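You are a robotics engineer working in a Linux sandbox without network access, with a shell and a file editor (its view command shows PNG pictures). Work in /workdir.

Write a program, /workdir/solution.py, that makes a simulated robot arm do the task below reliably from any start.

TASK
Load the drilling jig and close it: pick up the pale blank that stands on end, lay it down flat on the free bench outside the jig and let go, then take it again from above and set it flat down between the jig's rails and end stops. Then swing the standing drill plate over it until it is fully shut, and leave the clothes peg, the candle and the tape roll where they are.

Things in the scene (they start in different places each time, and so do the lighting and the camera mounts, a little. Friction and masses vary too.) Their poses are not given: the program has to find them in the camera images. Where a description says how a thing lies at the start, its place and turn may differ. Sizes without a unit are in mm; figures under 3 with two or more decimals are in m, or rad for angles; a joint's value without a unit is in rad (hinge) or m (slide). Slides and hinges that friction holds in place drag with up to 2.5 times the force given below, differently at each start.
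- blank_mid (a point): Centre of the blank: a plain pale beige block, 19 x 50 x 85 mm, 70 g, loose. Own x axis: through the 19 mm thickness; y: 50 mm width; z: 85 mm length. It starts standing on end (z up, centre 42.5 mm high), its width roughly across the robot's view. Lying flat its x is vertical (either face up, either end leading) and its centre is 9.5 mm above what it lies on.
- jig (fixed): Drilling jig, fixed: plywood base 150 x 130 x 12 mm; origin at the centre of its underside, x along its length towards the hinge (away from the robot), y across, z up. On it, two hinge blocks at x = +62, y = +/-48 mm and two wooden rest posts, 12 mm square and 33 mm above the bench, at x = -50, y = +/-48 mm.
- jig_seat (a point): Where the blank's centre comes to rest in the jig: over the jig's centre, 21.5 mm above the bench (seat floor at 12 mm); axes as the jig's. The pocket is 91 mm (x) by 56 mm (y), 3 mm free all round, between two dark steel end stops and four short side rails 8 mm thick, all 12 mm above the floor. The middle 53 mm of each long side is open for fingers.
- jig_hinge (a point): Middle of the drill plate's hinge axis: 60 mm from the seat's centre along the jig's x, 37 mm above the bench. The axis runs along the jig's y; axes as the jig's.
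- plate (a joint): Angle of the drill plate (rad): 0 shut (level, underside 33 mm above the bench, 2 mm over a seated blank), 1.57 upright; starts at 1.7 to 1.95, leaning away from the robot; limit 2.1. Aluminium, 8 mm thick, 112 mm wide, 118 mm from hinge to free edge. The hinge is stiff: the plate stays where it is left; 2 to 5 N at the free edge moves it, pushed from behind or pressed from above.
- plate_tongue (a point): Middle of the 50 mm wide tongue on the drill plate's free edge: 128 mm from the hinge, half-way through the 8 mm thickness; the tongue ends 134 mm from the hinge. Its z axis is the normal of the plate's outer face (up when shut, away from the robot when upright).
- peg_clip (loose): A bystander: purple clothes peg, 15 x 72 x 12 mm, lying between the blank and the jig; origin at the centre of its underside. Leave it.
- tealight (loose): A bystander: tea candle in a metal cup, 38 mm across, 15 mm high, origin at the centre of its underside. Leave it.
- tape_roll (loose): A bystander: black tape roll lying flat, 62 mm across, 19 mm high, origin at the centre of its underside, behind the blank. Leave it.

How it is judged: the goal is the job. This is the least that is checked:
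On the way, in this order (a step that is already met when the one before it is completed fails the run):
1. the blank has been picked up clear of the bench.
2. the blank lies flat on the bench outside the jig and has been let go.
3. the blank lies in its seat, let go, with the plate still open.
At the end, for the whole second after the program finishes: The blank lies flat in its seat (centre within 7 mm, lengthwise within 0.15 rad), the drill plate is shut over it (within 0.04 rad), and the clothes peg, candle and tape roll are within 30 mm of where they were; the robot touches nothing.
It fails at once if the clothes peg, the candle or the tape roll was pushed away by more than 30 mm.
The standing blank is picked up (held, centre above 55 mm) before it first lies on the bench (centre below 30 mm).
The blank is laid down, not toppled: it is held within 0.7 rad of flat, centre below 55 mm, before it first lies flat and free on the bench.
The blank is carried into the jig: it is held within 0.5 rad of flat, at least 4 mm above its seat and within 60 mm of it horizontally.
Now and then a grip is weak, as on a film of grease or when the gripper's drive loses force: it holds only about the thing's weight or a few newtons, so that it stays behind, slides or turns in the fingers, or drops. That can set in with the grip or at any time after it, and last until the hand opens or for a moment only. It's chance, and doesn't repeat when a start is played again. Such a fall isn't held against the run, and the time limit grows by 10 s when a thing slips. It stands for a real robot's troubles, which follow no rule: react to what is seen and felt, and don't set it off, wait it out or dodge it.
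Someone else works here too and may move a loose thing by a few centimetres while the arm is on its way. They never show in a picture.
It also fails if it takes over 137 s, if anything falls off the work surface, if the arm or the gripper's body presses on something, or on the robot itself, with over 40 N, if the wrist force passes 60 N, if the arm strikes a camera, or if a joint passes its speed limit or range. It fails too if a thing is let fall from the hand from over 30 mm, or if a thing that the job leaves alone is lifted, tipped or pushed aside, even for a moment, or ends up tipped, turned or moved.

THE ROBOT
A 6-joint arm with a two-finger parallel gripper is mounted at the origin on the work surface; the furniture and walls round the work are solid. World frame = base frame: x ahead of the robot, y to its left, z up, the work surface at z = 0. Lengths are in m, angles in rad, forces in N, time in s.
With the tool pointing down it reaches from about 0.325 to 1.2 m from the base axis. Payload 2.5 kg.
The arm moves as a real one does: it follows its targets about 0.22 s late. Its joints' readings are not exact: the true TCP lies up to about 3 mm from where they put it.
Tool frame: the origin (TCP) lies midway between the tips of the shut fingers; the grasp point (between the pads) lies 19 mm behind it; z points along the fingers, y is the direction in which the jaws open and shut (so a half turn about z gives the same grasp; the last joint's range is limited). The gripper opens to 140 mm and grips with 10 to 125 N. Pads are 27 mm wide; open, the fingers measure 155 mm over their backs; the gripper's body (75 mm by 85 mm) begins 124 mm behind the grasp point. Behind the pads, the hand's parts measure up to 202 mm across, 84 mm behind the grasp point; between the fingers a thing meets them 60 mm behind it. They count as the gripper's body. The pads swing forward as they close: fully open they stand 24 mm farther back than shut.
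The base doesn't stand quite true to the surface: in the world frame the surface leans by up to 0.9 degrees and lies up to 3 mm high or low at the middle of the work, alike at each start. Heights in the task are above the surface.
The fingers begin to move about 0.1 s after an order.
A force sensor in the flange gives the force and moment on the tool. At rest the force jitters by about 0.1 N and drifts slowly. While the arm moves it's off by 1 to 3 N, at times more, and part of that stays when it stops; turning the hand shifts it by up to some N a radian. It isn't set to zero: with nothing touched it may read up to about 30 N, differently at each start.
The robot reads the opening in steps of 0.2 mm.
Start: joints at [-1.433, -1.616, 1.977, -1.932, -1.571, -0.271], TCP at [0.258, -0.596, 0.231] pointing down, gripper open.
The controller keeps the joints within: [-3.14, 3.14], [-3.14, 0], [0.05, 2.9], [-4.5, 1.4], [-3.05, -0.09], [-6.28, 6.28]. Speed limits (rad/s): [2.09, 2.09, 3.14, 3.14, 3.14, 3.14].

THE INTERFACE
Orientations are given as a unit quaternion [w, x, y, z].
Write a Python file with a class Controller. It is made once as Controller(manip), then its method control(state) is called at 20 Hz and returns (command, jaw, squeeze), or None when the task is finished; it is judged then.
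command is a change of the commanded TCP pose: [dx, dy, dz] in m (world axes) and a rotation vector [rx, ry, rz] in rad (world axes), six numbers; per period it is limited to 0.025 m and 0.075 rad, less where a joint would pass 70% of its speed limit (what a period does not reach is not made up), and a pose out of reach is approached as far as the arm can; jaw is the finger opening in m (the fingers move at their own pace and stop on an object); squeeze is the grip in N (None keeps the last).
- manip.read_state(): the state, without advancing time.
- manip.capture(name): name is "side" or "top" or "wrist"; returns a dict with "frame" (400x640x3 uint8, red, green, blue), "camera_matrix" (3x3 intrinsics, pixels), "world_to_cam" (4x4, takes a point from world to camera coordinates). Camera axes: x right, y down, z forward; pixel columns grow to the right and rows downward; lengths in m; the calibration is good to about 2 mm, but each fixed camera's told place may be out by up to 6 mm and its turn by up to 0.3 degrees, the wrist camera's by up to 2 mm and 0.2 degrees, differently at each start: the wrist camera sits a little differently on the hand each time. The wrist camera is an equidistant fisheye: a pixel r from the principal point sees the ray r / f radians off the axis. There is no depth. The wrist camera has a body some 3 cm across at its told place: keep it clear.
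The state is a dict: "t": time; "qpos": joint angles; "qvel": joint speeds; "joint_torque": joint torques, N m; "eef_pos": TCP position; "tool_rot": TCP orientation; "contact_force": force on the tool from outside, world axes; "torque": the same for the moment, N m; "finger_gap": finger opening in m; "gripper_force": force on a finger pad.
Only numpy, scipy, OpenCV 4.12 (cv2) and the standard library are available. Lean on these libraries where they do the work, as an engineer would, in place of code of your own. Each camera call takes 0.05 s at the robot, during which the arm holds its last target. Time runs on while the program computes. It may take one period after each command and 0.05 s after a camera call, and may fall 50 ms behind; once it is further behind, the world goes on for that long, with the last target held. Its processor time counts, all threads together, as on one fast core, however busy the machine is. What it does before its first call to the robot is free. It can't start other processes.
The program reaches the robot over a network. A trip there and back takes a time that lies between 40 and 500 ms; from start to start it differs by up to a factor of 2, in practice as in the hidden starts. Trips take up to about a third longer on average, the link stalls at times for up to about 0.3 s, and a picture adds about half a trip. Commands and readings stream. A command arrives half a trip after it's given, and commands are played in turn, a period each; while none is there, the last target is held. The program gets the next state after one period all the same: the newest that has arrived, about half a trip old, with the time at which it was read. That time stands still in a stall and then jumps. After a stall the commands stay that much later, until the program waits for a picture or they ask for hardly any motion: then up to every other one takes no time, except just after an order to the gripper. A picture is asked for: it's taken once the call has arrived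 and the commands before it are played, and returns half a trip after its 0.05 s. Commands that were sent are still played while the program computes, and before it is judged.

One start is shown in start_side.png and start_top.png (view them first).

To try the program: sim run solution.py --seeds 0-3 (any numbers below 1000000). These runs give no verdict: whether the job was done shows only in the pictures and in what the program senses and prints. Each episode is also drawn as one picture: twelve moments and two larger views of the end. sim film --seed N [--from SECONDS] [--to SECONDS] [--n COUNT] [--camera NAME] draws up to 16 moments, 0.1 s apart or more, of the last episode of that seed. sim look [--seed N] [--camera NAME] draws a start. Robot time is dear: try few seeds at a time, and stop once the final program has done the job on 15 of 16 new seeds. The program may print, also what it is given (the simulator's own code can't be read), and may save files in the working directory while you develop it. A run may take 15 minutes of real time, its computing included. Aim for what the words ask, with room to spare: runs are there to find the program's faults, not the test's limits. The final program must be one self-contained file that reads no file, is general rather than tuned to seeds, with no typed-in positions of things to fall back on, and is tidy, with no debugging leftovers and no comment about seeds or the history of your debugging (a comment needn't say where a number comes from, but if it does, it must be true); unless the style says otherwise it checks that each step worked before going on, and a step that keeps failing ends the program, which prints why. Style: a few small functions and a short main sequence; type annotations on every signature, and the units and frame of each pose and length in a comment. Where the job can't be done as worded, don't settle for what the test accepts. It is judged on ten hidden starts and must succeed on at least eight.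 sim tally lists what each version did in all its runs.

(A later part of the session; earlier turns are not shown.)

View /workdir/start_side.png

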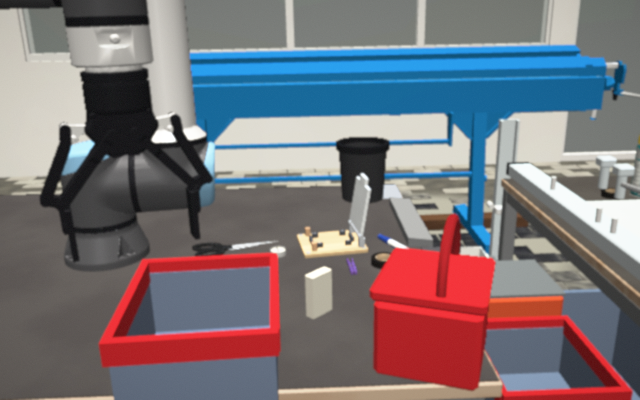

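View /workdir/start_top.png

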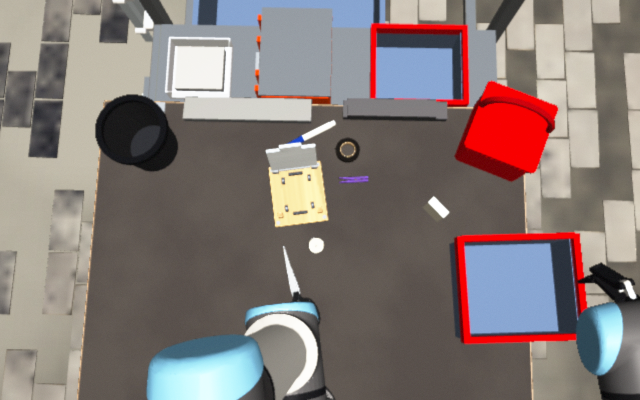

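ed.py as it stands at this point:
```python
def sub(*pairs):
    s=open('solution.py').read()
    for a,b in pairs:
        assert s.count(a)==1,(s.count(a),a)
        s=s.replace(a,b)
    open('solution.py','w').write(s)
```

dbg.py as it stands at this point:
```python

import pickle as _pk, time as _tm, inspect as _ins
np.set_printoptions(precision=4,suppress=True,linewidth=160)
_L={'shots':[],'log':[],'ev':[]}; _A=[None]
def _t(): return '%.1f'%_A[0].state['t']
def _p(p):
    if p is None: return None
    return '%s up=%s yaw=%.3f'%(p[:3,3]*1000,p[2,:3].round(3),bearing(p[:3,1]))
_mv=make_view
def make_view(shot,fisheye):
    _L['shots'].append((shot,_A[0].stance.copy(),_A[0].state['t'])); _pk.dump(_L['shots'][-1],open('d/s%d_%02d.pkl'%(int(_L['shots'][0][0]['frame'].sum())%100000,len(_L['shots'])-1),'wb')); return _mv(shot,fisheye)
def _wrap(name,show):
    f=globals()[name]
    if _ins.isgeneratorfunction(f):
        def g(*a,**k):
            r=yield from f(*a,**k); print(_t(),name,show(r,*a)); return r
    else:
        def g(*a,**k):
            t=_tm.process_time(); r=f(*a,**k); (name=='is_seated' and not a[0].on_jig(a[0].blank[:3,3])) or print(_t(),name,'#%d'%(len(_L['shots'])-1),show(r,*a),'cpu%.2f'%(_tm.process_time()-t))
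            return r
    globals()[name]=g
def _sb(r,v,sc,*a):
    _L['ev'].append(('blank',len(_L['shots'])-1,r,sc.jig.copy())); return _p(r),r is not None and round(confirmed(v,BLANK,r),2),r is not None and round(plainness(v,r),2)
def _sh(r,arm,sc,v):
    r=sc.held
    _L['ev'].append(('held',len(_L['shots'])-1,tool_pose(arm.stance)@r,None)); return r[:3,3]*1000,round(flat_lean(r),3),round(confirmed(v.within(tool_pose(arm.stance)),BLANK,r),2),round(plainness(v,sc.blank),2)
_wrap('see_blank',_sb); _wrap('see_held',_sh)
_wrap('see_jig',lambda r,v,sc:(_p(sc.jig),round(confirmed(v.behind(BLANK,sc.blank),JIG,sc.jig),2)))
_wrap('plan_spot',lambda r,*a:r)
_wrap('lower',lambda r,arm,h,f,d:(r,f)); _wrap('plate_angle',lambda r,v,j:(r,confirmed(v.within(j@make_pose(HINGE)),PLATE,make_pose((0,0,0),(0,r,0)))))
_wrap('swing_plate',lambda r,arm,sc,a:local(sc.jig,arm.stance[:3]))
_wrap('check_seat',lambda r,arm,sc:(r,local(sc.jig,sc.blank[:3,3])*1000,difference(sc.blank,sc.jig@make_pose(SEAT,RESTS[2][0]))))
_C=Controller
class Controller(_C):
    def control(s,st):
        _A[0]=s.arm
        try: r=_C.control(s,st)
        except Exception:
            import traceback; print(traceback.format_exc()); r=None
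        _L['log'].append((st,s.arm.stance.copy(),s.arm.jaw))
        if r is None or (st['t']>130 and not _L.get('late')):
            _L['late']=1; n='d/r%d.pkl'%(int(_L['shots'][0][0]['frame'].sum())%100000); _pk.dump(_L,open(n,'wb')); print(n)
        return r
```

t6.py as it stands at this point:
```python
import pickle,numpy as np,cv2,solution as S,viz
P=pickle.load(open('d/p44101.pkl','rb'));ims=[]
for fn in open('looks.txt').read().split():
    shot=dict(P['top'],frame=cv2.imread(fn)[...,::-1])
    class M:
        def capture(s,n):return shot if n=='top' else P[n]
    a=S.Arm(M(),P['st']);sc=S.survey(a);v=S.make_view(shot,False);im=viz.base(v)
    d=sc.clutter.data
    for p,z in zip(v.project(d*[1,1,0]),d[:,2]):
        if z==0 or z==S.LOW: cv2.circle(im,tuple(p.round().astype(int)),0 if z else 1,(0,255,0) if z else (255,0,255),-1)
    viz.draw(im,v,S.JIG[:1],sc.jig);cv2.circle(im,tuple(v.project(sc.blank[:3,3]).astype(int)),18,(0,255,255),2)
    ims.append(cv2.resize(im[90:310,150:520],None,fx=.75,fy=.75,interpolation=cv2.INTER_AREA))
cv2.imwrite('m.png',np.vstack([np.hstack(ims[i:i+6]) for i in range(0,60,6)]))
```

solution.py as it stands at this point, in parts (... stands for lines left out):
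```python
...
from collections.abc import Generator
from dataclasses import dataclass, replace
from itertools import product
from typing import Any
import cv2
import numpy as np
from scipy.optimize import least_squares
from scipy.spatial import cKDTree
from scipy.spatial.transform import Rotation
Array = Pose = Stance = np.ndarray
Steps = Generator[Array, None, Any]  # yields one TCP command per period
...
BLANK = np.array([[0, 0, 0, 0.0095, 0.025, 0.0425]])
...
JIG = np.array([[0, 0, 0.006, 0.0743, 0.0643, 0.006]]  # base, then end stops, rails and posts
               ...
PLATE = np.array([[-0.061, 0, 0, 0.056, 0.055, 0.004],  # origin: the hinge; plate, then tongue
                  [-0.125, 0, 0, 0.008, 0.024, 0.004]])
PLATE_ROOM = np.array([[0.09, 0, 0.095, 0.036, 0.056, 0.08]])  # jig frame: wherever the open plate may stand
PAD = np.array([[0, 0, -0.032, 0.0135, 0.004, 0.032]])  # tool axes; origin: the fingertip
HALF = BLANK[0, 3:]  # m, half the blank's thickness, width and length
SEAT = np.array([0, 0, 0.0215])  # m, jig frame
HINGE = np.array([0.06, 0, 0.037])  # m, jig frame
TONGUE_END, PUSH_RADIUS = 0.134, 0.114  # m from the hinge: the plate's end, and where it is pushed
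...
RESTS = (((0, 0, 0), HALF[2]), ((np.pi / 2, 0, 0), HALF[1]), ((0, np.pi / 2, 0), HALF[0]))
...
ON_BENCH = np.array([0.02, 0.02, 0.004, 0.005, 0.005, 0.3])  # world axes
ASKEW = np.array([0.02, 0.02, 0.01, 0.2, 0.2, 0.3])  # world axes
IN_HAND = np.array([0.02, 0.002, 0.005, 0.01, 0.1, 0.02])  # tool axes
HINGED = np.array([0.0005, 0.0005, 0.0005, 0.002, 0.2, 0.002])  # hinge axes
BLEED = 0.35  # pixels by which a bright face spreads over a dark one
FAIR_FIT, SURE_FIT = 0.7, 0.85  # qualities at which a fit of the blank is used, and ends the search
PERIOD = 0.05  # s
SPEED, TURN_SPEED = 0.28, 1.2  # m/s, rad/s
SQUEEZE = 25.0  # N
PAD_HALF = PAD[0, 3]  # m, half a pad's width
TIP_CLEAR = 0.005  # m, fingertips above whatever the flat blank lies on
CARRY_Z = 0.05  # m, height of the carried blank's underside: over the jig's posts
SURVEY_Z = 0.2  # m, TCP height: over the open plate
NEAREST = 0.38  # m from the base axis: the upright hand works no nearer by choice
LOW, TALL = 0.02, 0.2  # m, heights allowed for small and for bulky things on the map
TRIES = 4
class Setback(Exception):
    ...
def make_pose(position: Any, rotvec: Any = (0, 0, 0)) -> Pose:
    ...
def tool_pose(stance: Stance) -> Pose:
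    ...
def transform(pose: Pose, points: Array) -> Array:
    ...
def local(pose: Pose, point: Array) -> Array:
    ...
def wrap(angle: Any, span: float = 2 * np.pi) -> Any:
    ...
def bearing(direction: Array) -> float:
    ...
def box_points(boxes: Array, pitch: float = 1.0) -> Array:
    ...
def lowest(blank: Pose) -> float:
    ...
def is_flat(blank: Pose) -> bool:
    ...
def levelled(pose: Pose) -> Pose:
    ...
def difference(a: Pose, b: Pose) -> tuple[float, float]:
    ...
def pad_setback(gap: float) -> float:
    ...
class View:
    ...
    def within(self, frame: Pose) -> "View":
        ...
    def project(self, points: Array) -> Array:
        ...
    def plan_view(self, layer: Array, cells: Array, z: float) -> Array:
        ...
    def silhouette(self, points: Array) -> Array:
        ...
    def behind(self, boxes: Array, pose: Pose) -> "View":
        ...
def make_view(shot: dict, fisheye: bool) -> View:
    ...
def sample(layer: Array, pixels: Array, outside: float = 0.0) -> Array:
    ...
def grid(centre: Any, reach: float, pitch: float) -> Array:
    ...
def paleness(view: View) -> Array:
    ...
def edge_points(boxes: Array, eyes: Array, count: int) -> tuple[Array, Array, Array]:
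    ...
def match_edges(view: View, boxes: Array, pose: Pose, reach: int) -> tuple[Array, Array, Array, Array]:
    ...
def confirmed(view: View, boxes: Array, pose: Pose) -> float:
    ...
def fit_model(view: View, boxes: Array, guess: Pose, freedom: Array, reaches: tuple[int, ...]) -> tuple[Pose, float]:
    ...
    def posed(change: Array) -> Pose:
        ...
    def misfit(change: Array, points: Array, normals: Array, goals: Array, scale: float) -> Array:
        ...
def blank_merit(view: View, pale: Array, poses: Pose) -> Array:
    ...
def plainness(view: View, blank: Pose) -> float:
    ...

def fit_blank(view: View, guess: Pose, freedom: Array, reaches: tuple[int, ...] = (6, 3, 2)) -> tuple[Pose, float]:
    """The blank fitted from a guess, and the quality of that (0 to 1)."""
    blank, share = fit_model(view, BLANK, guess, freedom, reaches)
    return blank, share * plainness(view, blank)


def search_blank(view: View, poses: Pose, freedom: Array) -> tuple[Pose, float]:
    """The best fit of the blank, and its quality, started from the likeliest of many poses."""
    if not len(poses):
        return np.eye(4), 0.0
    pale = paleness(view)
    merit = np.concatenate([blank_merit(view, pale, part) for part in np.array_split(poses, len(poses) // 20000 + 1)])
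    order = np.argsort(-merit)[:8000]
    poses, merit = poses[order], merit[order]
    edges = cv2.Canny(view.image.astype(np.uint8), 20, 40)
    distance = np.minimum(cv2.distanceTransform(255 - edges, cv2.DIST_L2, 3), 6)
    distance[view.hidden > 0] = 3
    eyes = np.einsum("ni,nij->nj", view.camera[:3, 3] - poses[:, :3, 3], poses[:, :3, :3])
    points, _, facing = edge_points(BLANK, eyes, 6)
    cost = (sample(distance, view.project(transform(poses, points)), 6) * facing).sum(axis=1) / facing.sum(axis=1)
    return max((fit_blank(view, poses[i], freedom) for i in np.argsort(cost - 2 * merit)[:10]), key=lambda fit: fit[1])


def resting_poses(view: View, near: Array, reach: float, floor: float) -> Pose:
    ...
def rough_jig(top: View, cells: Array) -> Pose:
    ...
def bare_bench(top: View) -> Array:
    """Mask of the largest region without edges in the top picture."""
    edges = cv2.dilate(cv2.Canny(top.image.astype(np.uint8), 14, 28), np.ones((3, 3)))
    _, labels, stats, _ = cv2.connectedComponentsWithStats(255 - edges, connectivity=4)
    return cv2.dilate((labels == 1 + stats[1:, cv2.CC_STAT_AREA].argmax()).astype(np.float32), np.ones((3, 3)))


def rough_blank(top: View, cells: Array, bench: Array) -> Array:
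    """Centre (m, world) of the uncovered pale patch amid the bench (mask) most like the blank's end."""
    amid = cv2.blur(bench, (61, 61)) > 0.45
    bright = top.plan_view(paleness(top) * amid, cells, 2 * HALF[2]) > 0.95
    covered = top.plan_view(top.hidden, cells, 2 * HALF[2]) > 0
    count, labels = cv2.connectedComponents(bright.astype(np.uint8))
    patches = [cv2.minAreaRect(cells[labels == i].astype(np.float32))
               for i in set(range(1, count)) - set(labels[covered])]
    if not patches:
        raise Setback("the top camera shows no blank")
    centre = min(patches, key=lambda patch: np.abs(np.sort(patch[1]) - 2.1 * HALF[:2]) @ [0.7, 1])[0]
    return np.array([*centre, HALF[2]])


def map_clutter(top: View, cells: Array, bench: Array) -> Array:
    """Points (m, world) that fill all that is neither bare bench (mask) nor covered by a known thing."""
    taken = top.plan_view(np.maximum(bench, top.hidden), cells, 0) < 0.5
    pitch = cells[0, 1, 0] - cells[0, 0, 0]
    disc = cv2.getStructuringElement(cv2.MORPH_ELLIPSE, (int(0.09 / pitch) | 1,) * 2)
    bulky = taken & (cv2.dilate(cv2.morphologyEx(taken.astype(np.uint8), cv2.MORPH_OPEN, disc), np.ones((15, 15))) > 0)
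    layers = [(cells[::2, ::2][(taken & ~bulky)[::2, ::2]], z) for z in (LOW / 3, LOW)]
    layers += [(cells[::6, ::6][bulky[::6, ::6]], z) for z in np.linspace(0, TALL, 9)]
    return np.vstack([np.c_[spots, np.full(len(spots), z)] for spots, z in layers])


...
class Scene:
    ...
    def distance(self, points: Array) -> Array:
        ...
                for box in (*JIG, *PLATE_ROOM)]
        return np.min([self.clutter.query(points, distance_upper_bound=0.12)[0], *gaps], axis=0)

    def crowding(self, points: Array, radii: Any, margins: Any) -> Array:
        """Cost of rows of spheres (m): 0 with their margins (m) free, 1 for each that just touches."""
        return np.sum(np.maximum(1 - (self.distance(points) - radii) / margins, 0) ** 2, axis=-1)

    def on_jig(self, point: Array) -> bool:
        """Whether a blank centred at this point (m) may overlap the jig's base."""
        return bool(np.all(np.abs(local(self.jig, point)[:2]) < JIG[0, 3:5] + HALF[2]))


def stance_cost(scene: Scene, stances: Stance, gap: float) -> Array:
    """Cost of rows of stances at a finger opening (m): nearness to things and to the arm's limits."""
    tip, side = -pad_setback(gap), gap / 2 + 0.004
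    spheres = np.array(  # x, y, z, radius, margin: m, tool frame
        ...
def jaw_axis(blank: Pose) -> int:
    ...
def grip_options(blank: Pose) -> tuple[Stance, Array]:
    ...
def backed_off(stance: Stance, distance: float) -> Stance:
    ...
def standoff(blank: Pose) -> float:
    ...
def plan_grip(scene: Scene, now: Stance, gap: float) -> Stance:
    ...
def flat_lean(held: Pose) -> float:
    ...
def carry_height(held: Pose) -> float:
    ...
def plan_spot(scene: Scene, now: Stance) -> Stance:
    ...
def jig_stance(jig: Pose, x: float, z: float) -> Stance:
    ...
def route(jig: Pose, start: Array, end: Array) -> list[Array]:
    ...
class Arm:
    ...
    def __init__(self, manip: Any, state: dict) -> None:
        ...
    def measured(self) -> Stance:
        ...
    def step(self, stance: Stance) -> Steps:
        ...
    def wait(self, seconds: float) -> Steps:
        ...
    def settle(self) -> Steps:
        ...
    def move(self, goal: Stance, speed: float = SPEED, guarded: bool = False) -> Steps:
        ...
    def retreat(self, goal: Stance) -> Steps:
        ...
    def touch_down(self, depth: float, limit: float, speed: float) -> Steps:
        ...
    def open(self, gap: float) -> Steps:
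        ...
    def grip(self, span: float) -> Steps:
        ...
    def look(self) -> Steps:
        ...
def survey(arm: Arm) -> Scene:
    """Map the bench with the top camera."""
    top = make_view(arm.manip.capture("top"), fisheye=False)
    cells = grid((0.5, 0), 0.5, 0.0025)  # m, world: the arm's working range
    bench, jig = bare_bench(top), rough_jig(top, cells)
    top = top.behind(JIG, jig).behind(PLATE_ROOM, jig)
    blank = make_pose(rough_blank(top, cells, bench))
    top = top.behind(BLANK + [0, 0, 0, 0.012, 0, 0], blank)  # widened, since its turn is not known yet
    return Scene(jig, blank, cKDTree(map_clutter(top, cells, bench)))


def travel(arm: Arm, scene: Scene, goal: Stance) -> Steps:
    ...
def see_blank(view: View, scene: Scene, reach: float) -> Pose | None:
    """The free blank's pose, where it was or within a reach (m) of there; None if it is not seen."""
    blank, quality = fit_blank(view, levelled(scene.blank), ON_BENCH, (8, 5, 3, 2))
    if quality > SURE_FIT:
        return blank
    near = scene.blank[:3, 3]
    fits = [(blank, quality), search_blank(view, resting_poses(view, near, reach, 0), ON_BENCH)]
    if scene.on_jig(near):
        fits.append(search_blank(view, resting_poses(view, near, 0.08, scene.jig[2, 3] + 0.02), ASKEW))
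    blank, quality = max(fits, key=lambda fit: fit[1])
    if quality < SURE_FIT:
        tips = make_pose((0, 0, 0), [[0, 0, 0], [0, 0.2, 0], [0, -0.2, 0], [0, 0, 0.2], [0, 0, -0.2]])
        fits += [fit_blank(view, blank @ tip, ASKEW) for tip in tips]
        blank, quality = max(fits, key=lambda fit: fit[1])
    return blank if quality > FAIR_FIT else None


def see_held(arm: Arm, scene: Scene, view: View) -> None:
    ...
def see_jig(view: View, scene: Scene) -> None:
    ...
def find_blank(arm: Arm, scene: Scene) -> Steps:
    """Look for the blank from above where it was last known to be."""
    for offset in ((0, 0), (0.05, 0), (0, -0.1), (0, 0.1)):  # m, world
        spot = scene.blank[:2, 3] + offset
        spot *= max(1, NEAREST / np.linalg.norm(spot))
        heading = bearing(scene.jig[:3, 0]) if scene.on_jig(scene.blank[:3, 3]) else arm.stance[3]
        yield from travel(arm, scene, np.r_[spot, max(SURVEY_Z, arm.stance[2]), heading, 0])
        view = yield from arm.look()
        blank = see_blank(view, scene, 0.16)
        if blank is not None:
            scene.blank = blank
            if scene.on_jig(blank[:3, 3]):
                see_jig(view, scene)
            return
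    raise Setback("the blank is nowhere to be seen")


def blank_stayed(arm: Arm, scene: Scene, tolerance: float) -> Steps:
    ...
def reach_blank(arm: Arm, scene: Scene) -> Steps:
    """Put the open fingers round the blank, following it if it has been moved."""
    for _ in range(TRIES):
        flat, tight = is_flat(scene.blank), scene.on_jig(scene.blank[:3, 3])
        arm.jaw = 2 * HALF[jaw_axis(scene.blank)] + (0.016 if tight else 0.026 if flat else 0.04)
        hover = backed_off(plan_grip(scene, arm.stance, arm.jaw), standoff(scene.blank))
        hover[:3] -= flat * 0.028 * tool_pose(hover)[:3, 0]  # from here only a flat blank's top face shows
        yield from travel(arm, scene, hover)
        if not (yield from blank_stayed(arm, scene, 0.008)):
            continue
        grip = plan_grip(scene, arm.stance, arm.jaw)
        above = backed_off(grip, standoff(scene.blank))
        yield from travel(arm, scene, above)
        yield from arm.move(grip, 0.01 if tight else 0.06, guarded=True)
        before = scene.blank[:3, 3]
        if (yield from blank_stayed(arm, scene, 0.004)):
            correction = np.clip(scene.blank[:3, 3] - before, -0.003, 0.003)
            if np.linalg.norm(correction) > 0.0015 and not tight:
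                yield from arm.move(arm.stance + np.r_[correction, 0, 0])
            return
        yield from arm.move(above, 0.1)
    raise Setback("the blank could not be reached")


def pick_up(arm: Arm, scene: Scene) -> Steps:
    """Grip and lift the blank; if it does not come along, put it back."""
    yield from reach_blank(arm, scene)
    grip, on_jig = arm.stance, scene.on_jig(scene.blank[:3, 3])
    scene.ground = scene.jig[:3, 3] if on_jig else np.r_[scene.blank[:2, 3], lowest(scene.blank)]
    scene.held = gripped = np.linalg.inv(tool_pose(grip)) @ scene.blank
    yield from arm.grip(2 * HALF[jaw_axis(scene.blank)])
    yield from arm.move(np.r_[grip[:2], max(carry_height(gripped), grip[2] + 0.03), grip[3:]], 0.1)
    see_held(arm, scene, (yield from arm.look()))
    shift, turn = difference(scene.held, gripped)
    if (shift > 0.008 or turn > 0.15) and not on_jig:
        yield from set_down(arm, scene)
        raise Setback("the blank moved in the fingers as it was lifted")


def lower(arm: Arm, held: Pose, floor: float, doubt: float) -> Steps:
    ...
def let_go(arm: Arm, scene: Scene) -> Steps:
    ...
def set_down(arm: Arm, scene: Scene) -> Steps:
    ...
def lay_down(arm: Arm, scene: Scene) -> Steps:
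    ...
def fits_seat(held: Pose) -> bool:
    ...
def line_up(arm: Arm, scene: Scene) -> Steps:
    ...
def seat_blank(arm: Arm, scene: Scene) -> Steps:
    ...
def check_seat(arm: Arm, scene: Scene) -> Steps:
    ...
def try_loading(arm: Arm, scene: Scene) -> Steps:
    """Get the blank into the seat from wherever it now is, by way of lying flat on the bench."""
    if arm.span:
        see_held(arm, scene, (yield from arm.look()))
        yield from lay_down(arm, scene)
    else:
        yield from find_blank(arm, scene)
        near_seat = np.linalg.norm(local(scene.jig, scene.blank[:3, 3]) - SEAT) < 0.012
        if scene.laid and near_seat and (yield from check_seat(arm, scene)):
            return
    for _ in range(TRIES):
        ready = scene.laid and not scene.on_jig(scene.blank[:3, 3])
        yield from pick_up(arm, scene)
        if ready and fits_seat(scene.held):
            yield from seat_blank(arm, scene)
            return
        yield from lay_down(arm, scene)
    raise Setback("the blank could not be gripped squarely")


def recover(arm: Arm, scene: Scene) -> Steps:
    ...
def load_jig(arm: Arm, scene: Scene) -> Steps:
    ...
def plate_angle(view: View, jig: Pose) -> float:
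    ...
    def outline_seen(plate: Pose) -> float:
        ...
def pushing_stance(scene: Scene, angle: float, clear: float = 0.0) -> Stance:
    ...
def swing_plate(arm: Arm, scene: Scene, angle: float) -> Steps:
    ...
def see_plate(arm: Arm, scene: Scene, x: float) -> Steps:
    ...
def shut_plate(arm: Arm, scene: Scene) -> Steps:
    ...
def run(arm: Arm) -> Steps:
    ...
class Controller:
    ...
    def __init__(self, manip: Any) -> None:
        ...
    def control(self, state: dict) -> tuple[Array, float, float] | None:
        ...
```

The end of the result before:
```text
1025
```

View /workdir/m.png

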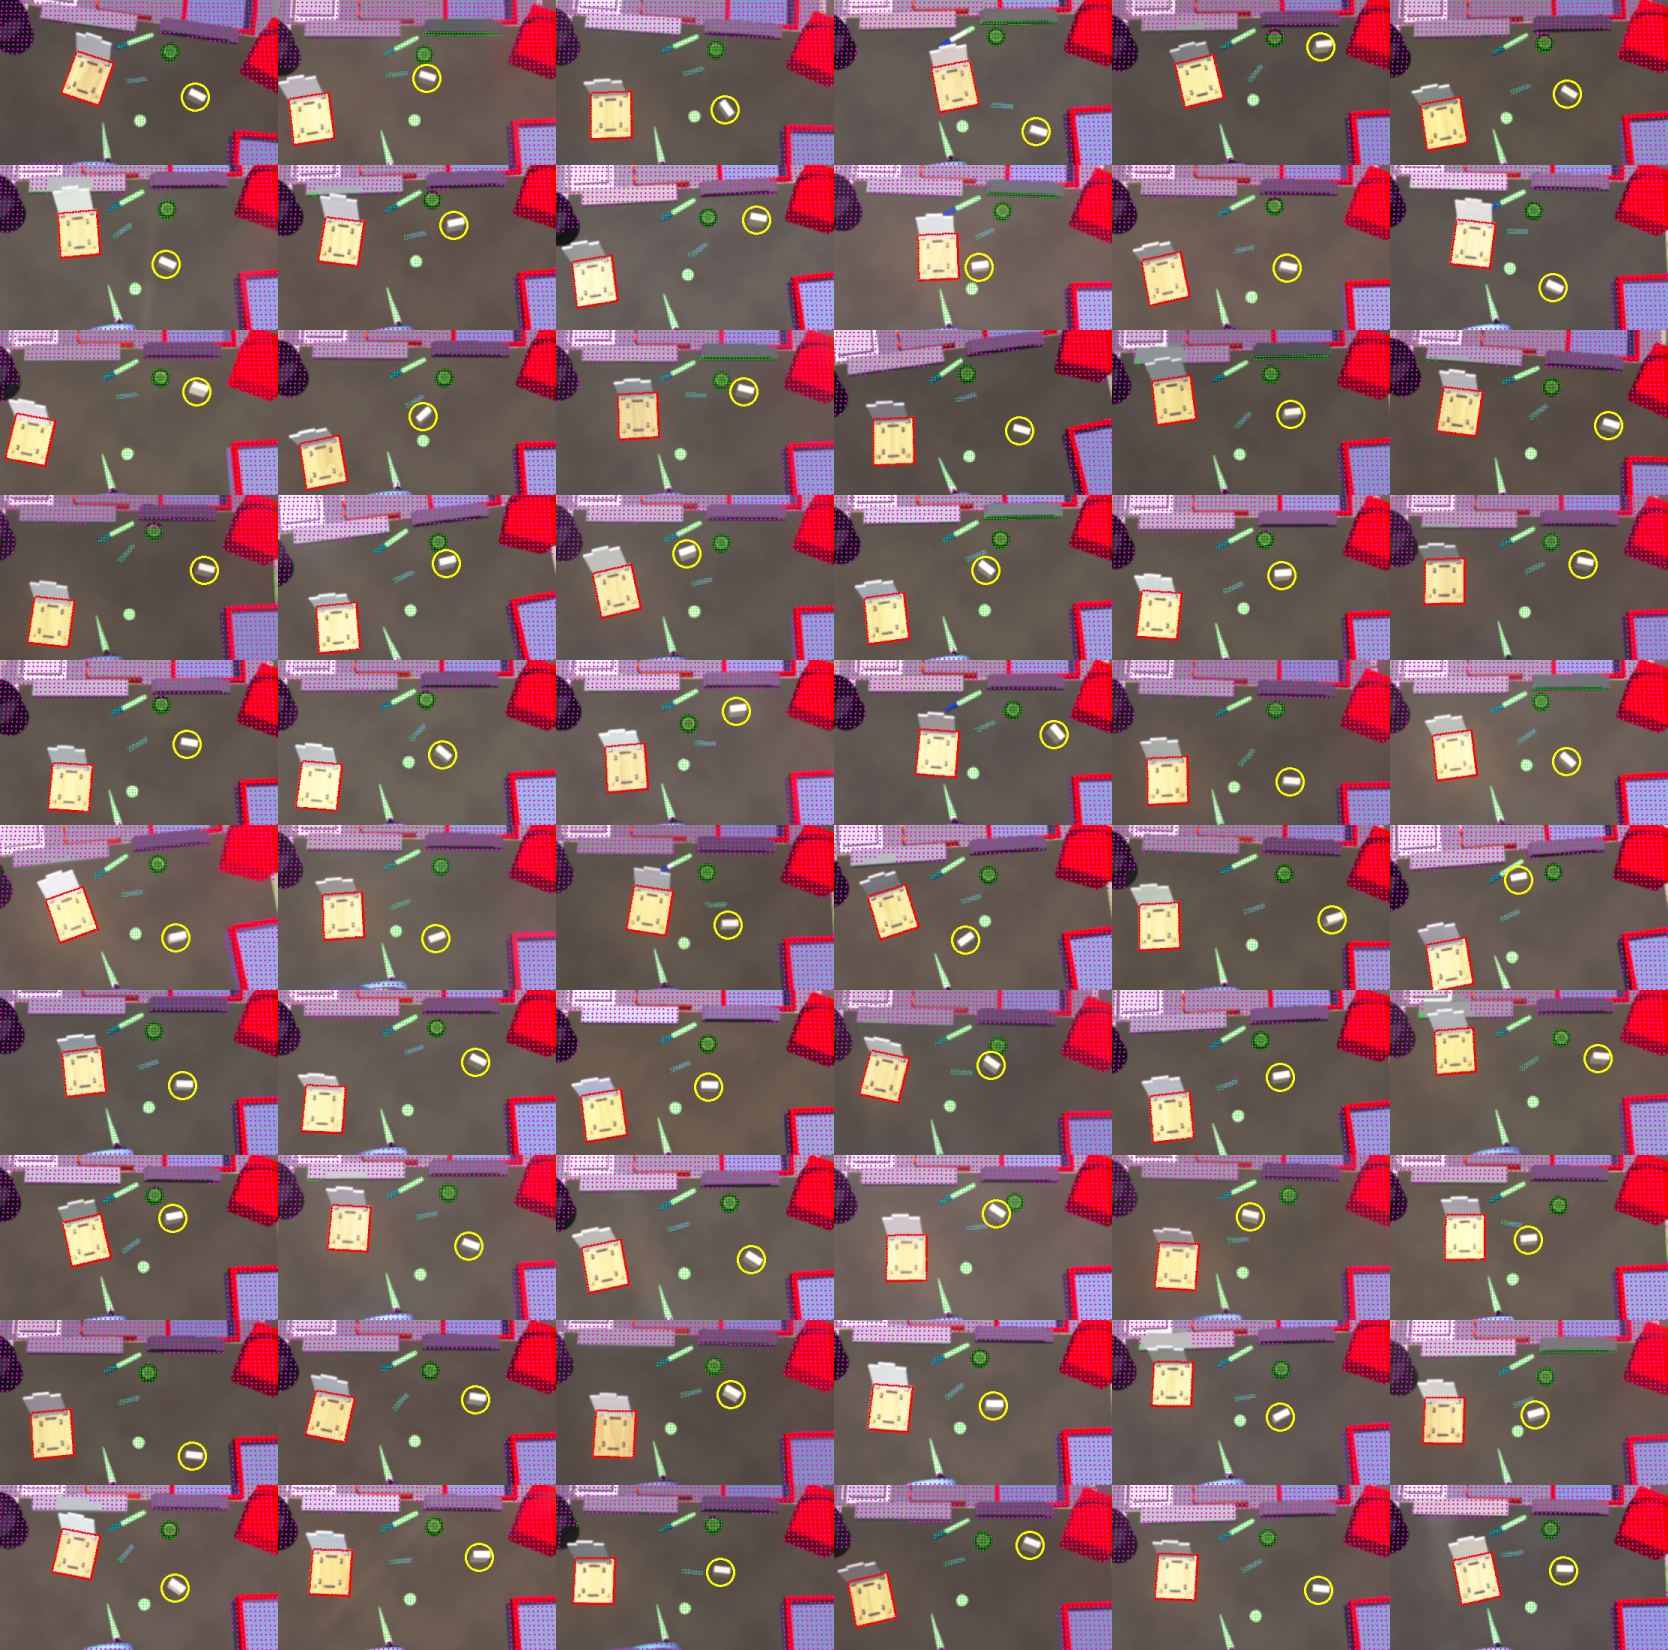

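```bash
cd /workdir; python3 - <<'E'
from ed import sub
sub(("        flat, tight = is_flat(scene.blank), scene.on_jig(scene.blank[:3, 3])\n","        flat, tight = is_flat(scene.blank), scene.lies_on_jig()\n"),
("grip, on_jig = arm.stance, scene.on_jig(scene.blank[:3, 3])","grip, on_jig = arm.stance, scene.lies_on_jig()"),
("ready = scene.laid and not scene.on_jig(scene.blank[:3, 3])","ready = scene.laid and not scene.lies_on_jig()"),
('''    def on_jig(self, point: Array) -> bool:
        """Whether a blank centred at this point (m) may overlap the jig's base."""
        return bool(np.all(np.abs(local(self.jig, point)[:2]) < JIG[0, 3:5] + HALF[2]))
''','''    def near_jig(self) -> bool:
        """Whether the blank is near enough to overlap the jig's base."""
        return bool(np.all(np.abs(local(self.jig, self.blank[:3, 3])[:2]) < JIG[0, 3:5] + HALF[2]))

    def lies_on_jig(self) -> bool:
        """Whether the blank is lying down and may rest on the jig."""
        return is_flat(self.blank) and self.near_jig()
'''),
("if scene.on_jig(near):","if scene.near_jig():"),
("if scene.on_jig(scene.blank[:3, 3]) else arm.stance[3]","if scene.near_jig() else arm.stance[3]"),
("if scene.on_jig(blank[:3, 3]):","if scene.lies_on_jig():"))
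E
grep -n "on_jig(" solution.py; sim run solution.py --seeds 49,52,67,75
```

```text
404:    def lies_on_jig(self) -> bool:
726:            if scene.lies_on_jig():
744:        flat, tight = is_flat(scene.blank), scene.lies_on_jig()
768:    grip, on_jig = arm.stance, scene.lies_on_jig()
895:        ready = scene.laid and not scene.lies_on_jig()
seed 49: ran (87.58 s, 0.96 s of it while the program computed)
  peaks (forces smoothed over 0.04 s; joint_speed as a share of its limit): {'wrist_N': 28.53, 'joint_speed': 0.37}; upsets: ['blank was moved 26 mm at 7.7 s']
  printed:
    Done: the blank is seated and the plate is shut.
seed 52: ran (64.77 s, 4.28 s of it while the program computed)
  peaks (forces smoothed over 0.04 s; joint_speed as a share of its limit): {'wrist_N': 1.8, 'joint_speed': 0.43}
  printed:
    12.4 s: the blank is nowhere to be seen
    26.7 s: the blank is nowhere to be seen
    38.8 s: the blank is nowhere to be seen
    50.9 s: the blank is nowhere to be seen
    62.5 s: the blank is nowhere to be seen
    Stopped: the blank could not be loaded.
seed 67: ran (69.54 s, 1.21 s of it while the program computed)
  peaks (forces smoothed over 0.04 s; joint_speed as a share of its limit): {'wrist_N': 22.99, 'joint_speed': 0.65}
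  printed:
    Done: the blank is seated and the plate is shut.
seed 75: ran (76.4 s, 1.46 s of it while the program computed)
  peaks (forces smoothed over 0.04 s; joint_speed as a share of its limit): {'wrist_N': 32.16, 'joint_speed': 0.59}; upsets: ['blank was moved 33 mm at 4.0 s']
  printed:
    Done: the blank is seated and the plate is shut.
seed 49 drawn, picture: /workdir/pics/film_24_49.png
seed 52 drawn, picture: /workdir/pics/film_24_52.png
seed 67 drawn, picture: /workdir/pics/film_24_67.png
seed 75 drawn, picture: /workdir/pics/film_24_75.png
4 run
```

View /workdir/pics/film_24_52.png

View /workdir/pics/film_24_49.png

```bash
cd /workdir; sed -i 's/not a\[0\].on_jig(a\[0\].blank\[:3,3\])/0/' dbg.py; (cat solution.py dbg.py; printf '\ndef run(arm):\n    sc=survey(arm); print(sc.blank[:3,3])\n    try: yield from find_blank(arm,sc)\n    except Setback: pass\n') > dev.py; sim run dev.py --seeds 52
```

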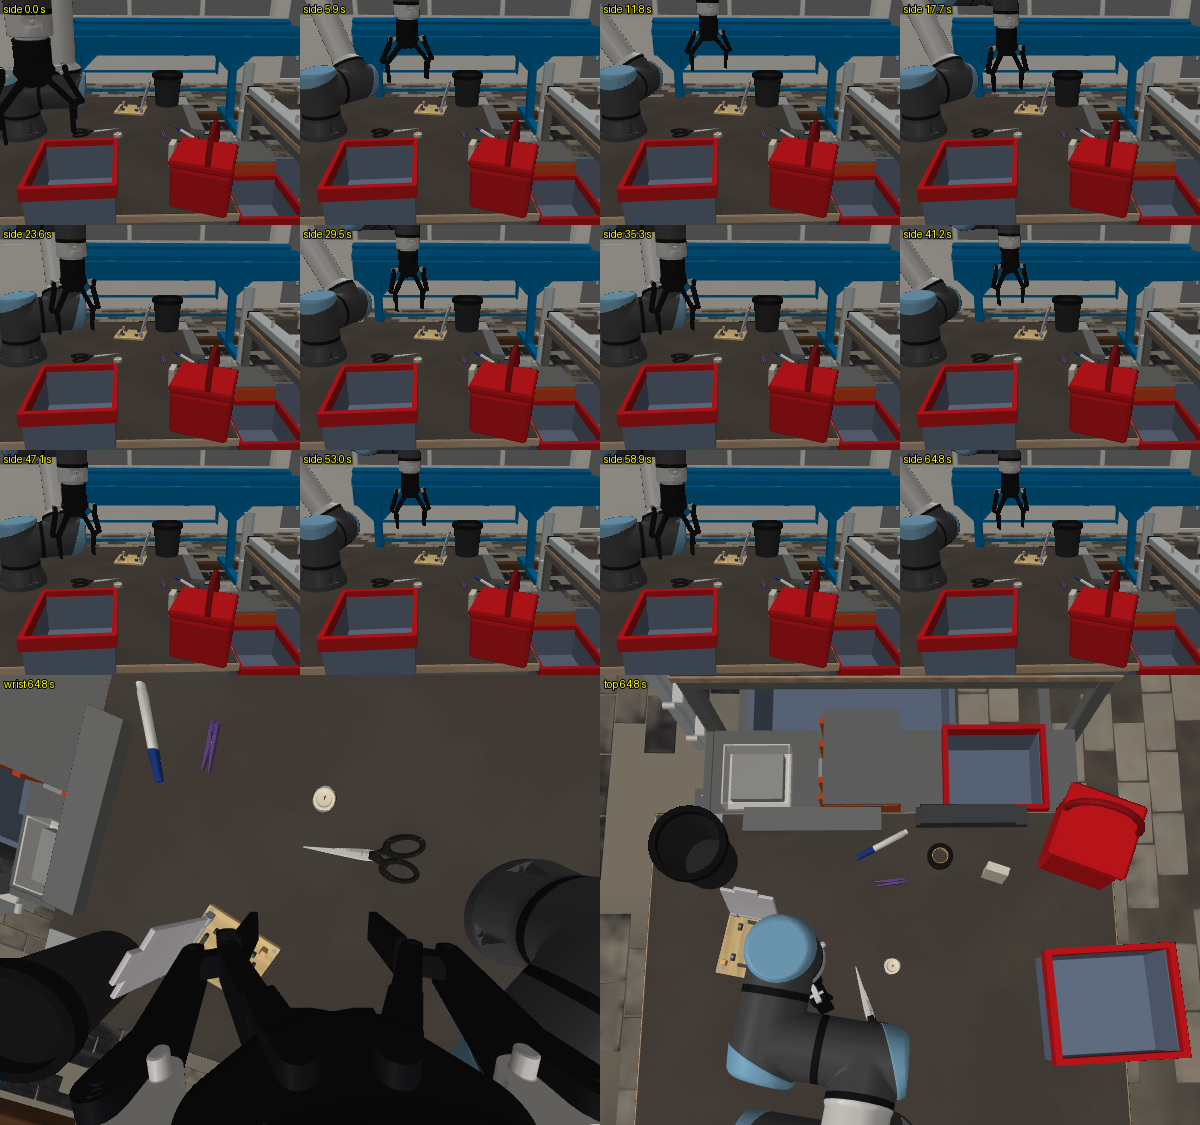

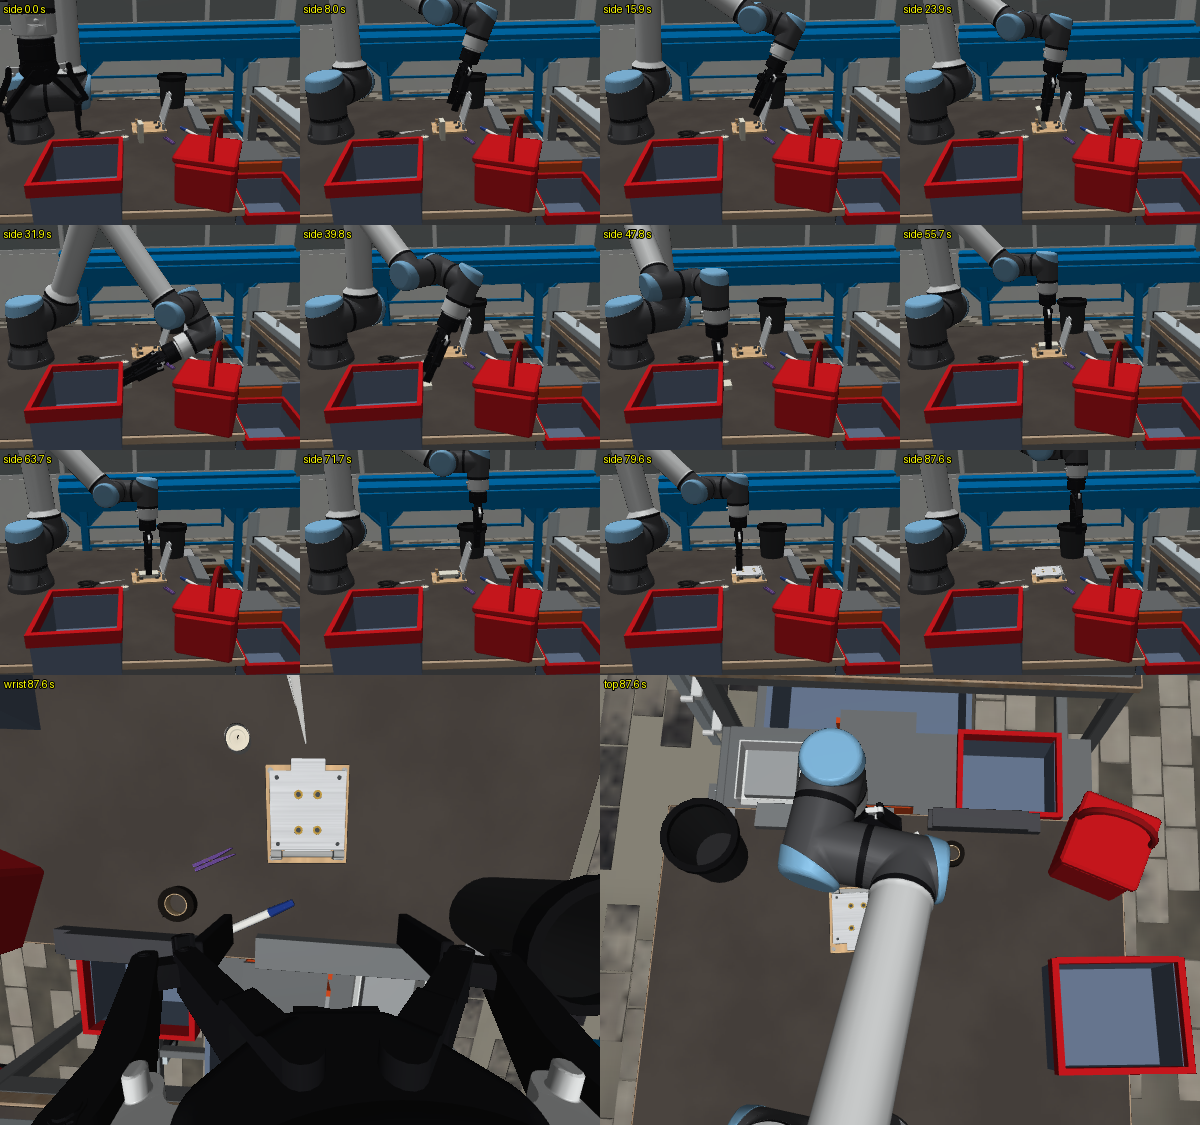

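```text
seed 52: ran (13.9 s, 0.66 s of it while the program computed)
  peaks (forces smoothed over 0.04 s; joint_speed as a share of its limit): {'wrist_N': 1.79, 'joint_speed': 0.43}
  printed:
    [ 0.16   -0.05    0.0425]
    4.2 see_blank #1 (None, False, False) cpu0.35
    6.3 see_blank #2 (None, False, False) cpu0.35
    8.5 see_blank #3 (None, False, False) cpu0.10
    11.7 see_blank #4 (None, False, False) cpu0.33
    d/r17285.pkl
seed 52 drawn, picture: /workdir/pics/film_25_52.png
1 run
```

```bash
cd /workdir; python3 - <<'E'
from ed import sub
s=open('solution.py').read()
a=s.index('def rough_blank');b=s.index('def map_clutter')
sub((s[a:b],'''def rough_blank(top: View, cells: Array, bench: Array) -> Pose:
    """The standing blank's pose: the best fit to any uncovered pale patch amid the bench (mask)."""
    amid = cv2.blur(bench, (61, 61)) > 0.45
    bright = (top.plan_view(paleness(top) * amid, cells, 2 * HALF[2]) > 0.95) & (np.linalg.norm(cells, axis=2) > 0.3)
    covered = top.plan_view(top.hidden, cells, 2 * HALF[2]) > 0
    count, labels = cv2.connectedComponents(bright.astype(np.uint8))
    poses = []
    for label in set(range(1, count)) - set(labels[covered]):
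        centre, sides, _ = cv2.minAreaRect(cells[labels == label].astype(np.float32))
        if 0.035 < max(sides) < 0.085:
            places = [[x, y, HALF[2]] for x, y in grid(centre, 0.0125, 0.0025).reshape(-1, 2)]
            poses.append(make_pose(np.array(places)[:, None], np.arange(0, np.pi, 0.1)[:, None] * [0, 0, 1]))
    if not poses:
        raise Setback("the top camera shows no blank")
    starts = [likeliest(top, patch.reshape(-1, 4, 4))[0] for patch in poses]
    return max((fit_model(top, BLANK, start, ON_BENCH / 10, (2,)) for start in starts), key=lambda fit: fit[1])[0]


'''),
('''def search_blank(view: View, poses: Pose, freedom: Array) -> tuple[Pose, float]:
    """The best fit of the blank, and its quality, started from the likeliest of many poses."""
    if not len(poses):
        return np.eye(4), 0.0
''','''def likeliest(view: View, poses: Pose) -> Pose:
    """The ten of many poses in which the blank would best cover pale pixels and follow edges."""
'''),
('''    return max((fit_blank(view, poses[i], freedom) for i in np.argsort(cost - 2 * merit)[:10]), key=lambda fit: fit[1])
''','''    return poses[np.argsort(cost - 2 * merit)[:10]]


def search_blank(view: View, poses: Pose, freedom: Array) -> tuple[Pose, float]:
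    """The best fit of the blank, and its quality, started from the likeliest of many poses."""
    if not len(poses):
        return np.eye(4), 0.0
    return max((fit_blank(view, guess, freedom) for guess in likeliest(view, poses)), key=lambda fit: fit[1])
'''),
('''    blank = make_pose(rough_blank(top, cells, bench))
    top = top.behind(BLANK + [0, 0, 0, 0.012, 0, 0], blank)  # widened, since its turn is not known yet
''','''    blank = rough_blank(top, cells, bench)
    top = top.behind(BLANK + [0, 0, 0, 0.004, 0.004, 0], blank)
'''))
E
cat > t7.py <<'E'
import pickle,glob,time,numpy as np,cv2,solution as S,viz
P=pickle.load(open('d/p44101.pkl','rb'));ims=[]
shots=[dict(P['top'],frame=cv2.imread(fn)[...,::-1]) for fn in open('looks.txt').read().split()+[f'pics/look_{s+1 if s<8 else s+3}.png' for s in range(32)]]
shots+=[pickle.load(open(f,'rb'))[0] for f in sorted(glob.glob('d/s*_00.pkl'))]
fm=S.fit_model;Q=[]
def f(v,b,*a):
    r=fm(v,b,*a)
    if b is S.BLANK:Q.append(round(r[1],2))
    return r
S.fit_model=f;out=[]
for shot in shots:
    class M:
        def capture(s,n):return shot if n=='top' else P[n]
    Q.clear();a=S.Arm(M(),P['st']);t=time.process_time();sc=S.survey(a);t=time.process_time()-t;v=S.make_view(shot,False);im=viz.base(v,2)
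    out.append(sorted(Q)[::-1][:2]);viz.draw(im,v,S.BLANK,sc.blank,k=2);u=(v.project(sc.blank[:3,3])*2).astype(int)
    ims.append(im[u[1]-50:u[1]+50,u[0]-50:u[0]+50])
print(out,t)
while len(ims)%14:ims.append(ims[0]*0)
cv2.imwrite('m.png',np.vstack([np.hstack(ims[i:i+14]) for i in range(0,len(ims),14)]))
E
OMP_NUM_THREADS=1 python3 t7.py
```

View /workdir/m.png

```text
[[1.0, 0.38], [1.0, 0.5], [1.0, 0.35], [0.97], [1.0, 0.5], [0.85, 0.53], [0.93, 0.35], [0.93, 0.38], [0.97, 0.5], [0.93], [1.0, 0.57], [0.9, 0.42], [1.0, 0.35], [0.75, 0.42], [1.0, 0.45], [1.0, 0.28], [1.0, 0.5], [1.0, 0.38], [0.95, 0.47], [1.0, 0.42], [1.0, 0.5], [0.97, 0.35], [0.88, 0.55], [1.0, 0.42], [0.9, 0.47], [1.0, 0.4], [1.0, 0.42], [0.97], [1.0, 0.5], [1.0, 0.45], [0.9, 0.42], [1.0, 0.45], [1.0], [1.0, 0.47], [1.0, 0.47], [1.0, 0.35], [1.0, 0.47], [1.0, 0.42], [1.0, 0.45], [0.97, 0.28], [1.0, 0.47], [1.0, 0.47], [1.0, 0.4], [1.0, 0.4], [1.0, 0.5], [0.97, 0.45], [1.0, 0.45], [1.0, 0.4], [0.75, 0.45], [1.0, 0.45], [1.0, 0.45], [1.0, 0.4], [1.0, 0.42], [1.0, 0.38], [0.95, 0.35], [1.0, 0.45], [1.0, 0.42], [1.0, 0.5], [1.0, 0.47], [0.8, 0.4], [0.93, 0.4], [0.97, 0.53], [0.95, 0.5], [0.93, 0.53], [0.95, 0.55], [0.93, 0.53], [1.0, 0.5], [0.85, 0.55], [1.0, 0.47], [1.0, 0.5], [1.0, 0.42], [1.0, 0.45], [1.0, 0.45], [0.6, 0.45], [1.0, 0.38], [0.78, 0.42], [0.55, 0.5], [0.93], [0.97, 0.4], [1.0, 0.42], [0.97, 0.42], [1.0, 0.45], [1.0, 0.42], [0.97, 0.45], [1.0, 0.38], [1.0, 0.5], [0.97, 0.3], [1.0, 0.47], [1.0, 0.5], [1.0, 0.42], [0.78, 0.45], [0.65, 0.4], [0.65, 0.35], [1.0, 0.4], [1.0, 0.5], [0.97, 0.35], [1.0, 0.4], [0.97, 0.45], [0.97, 0.47], [1.0, 0.47], [0.7, 0.5], [0.88], [1.0, 0.57], [1.0, 0.4], [0.97, 0.47], [1.0, 0.4], [1.0, 0.47], [0.85, 0.47]] 0.42206010000000305
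```

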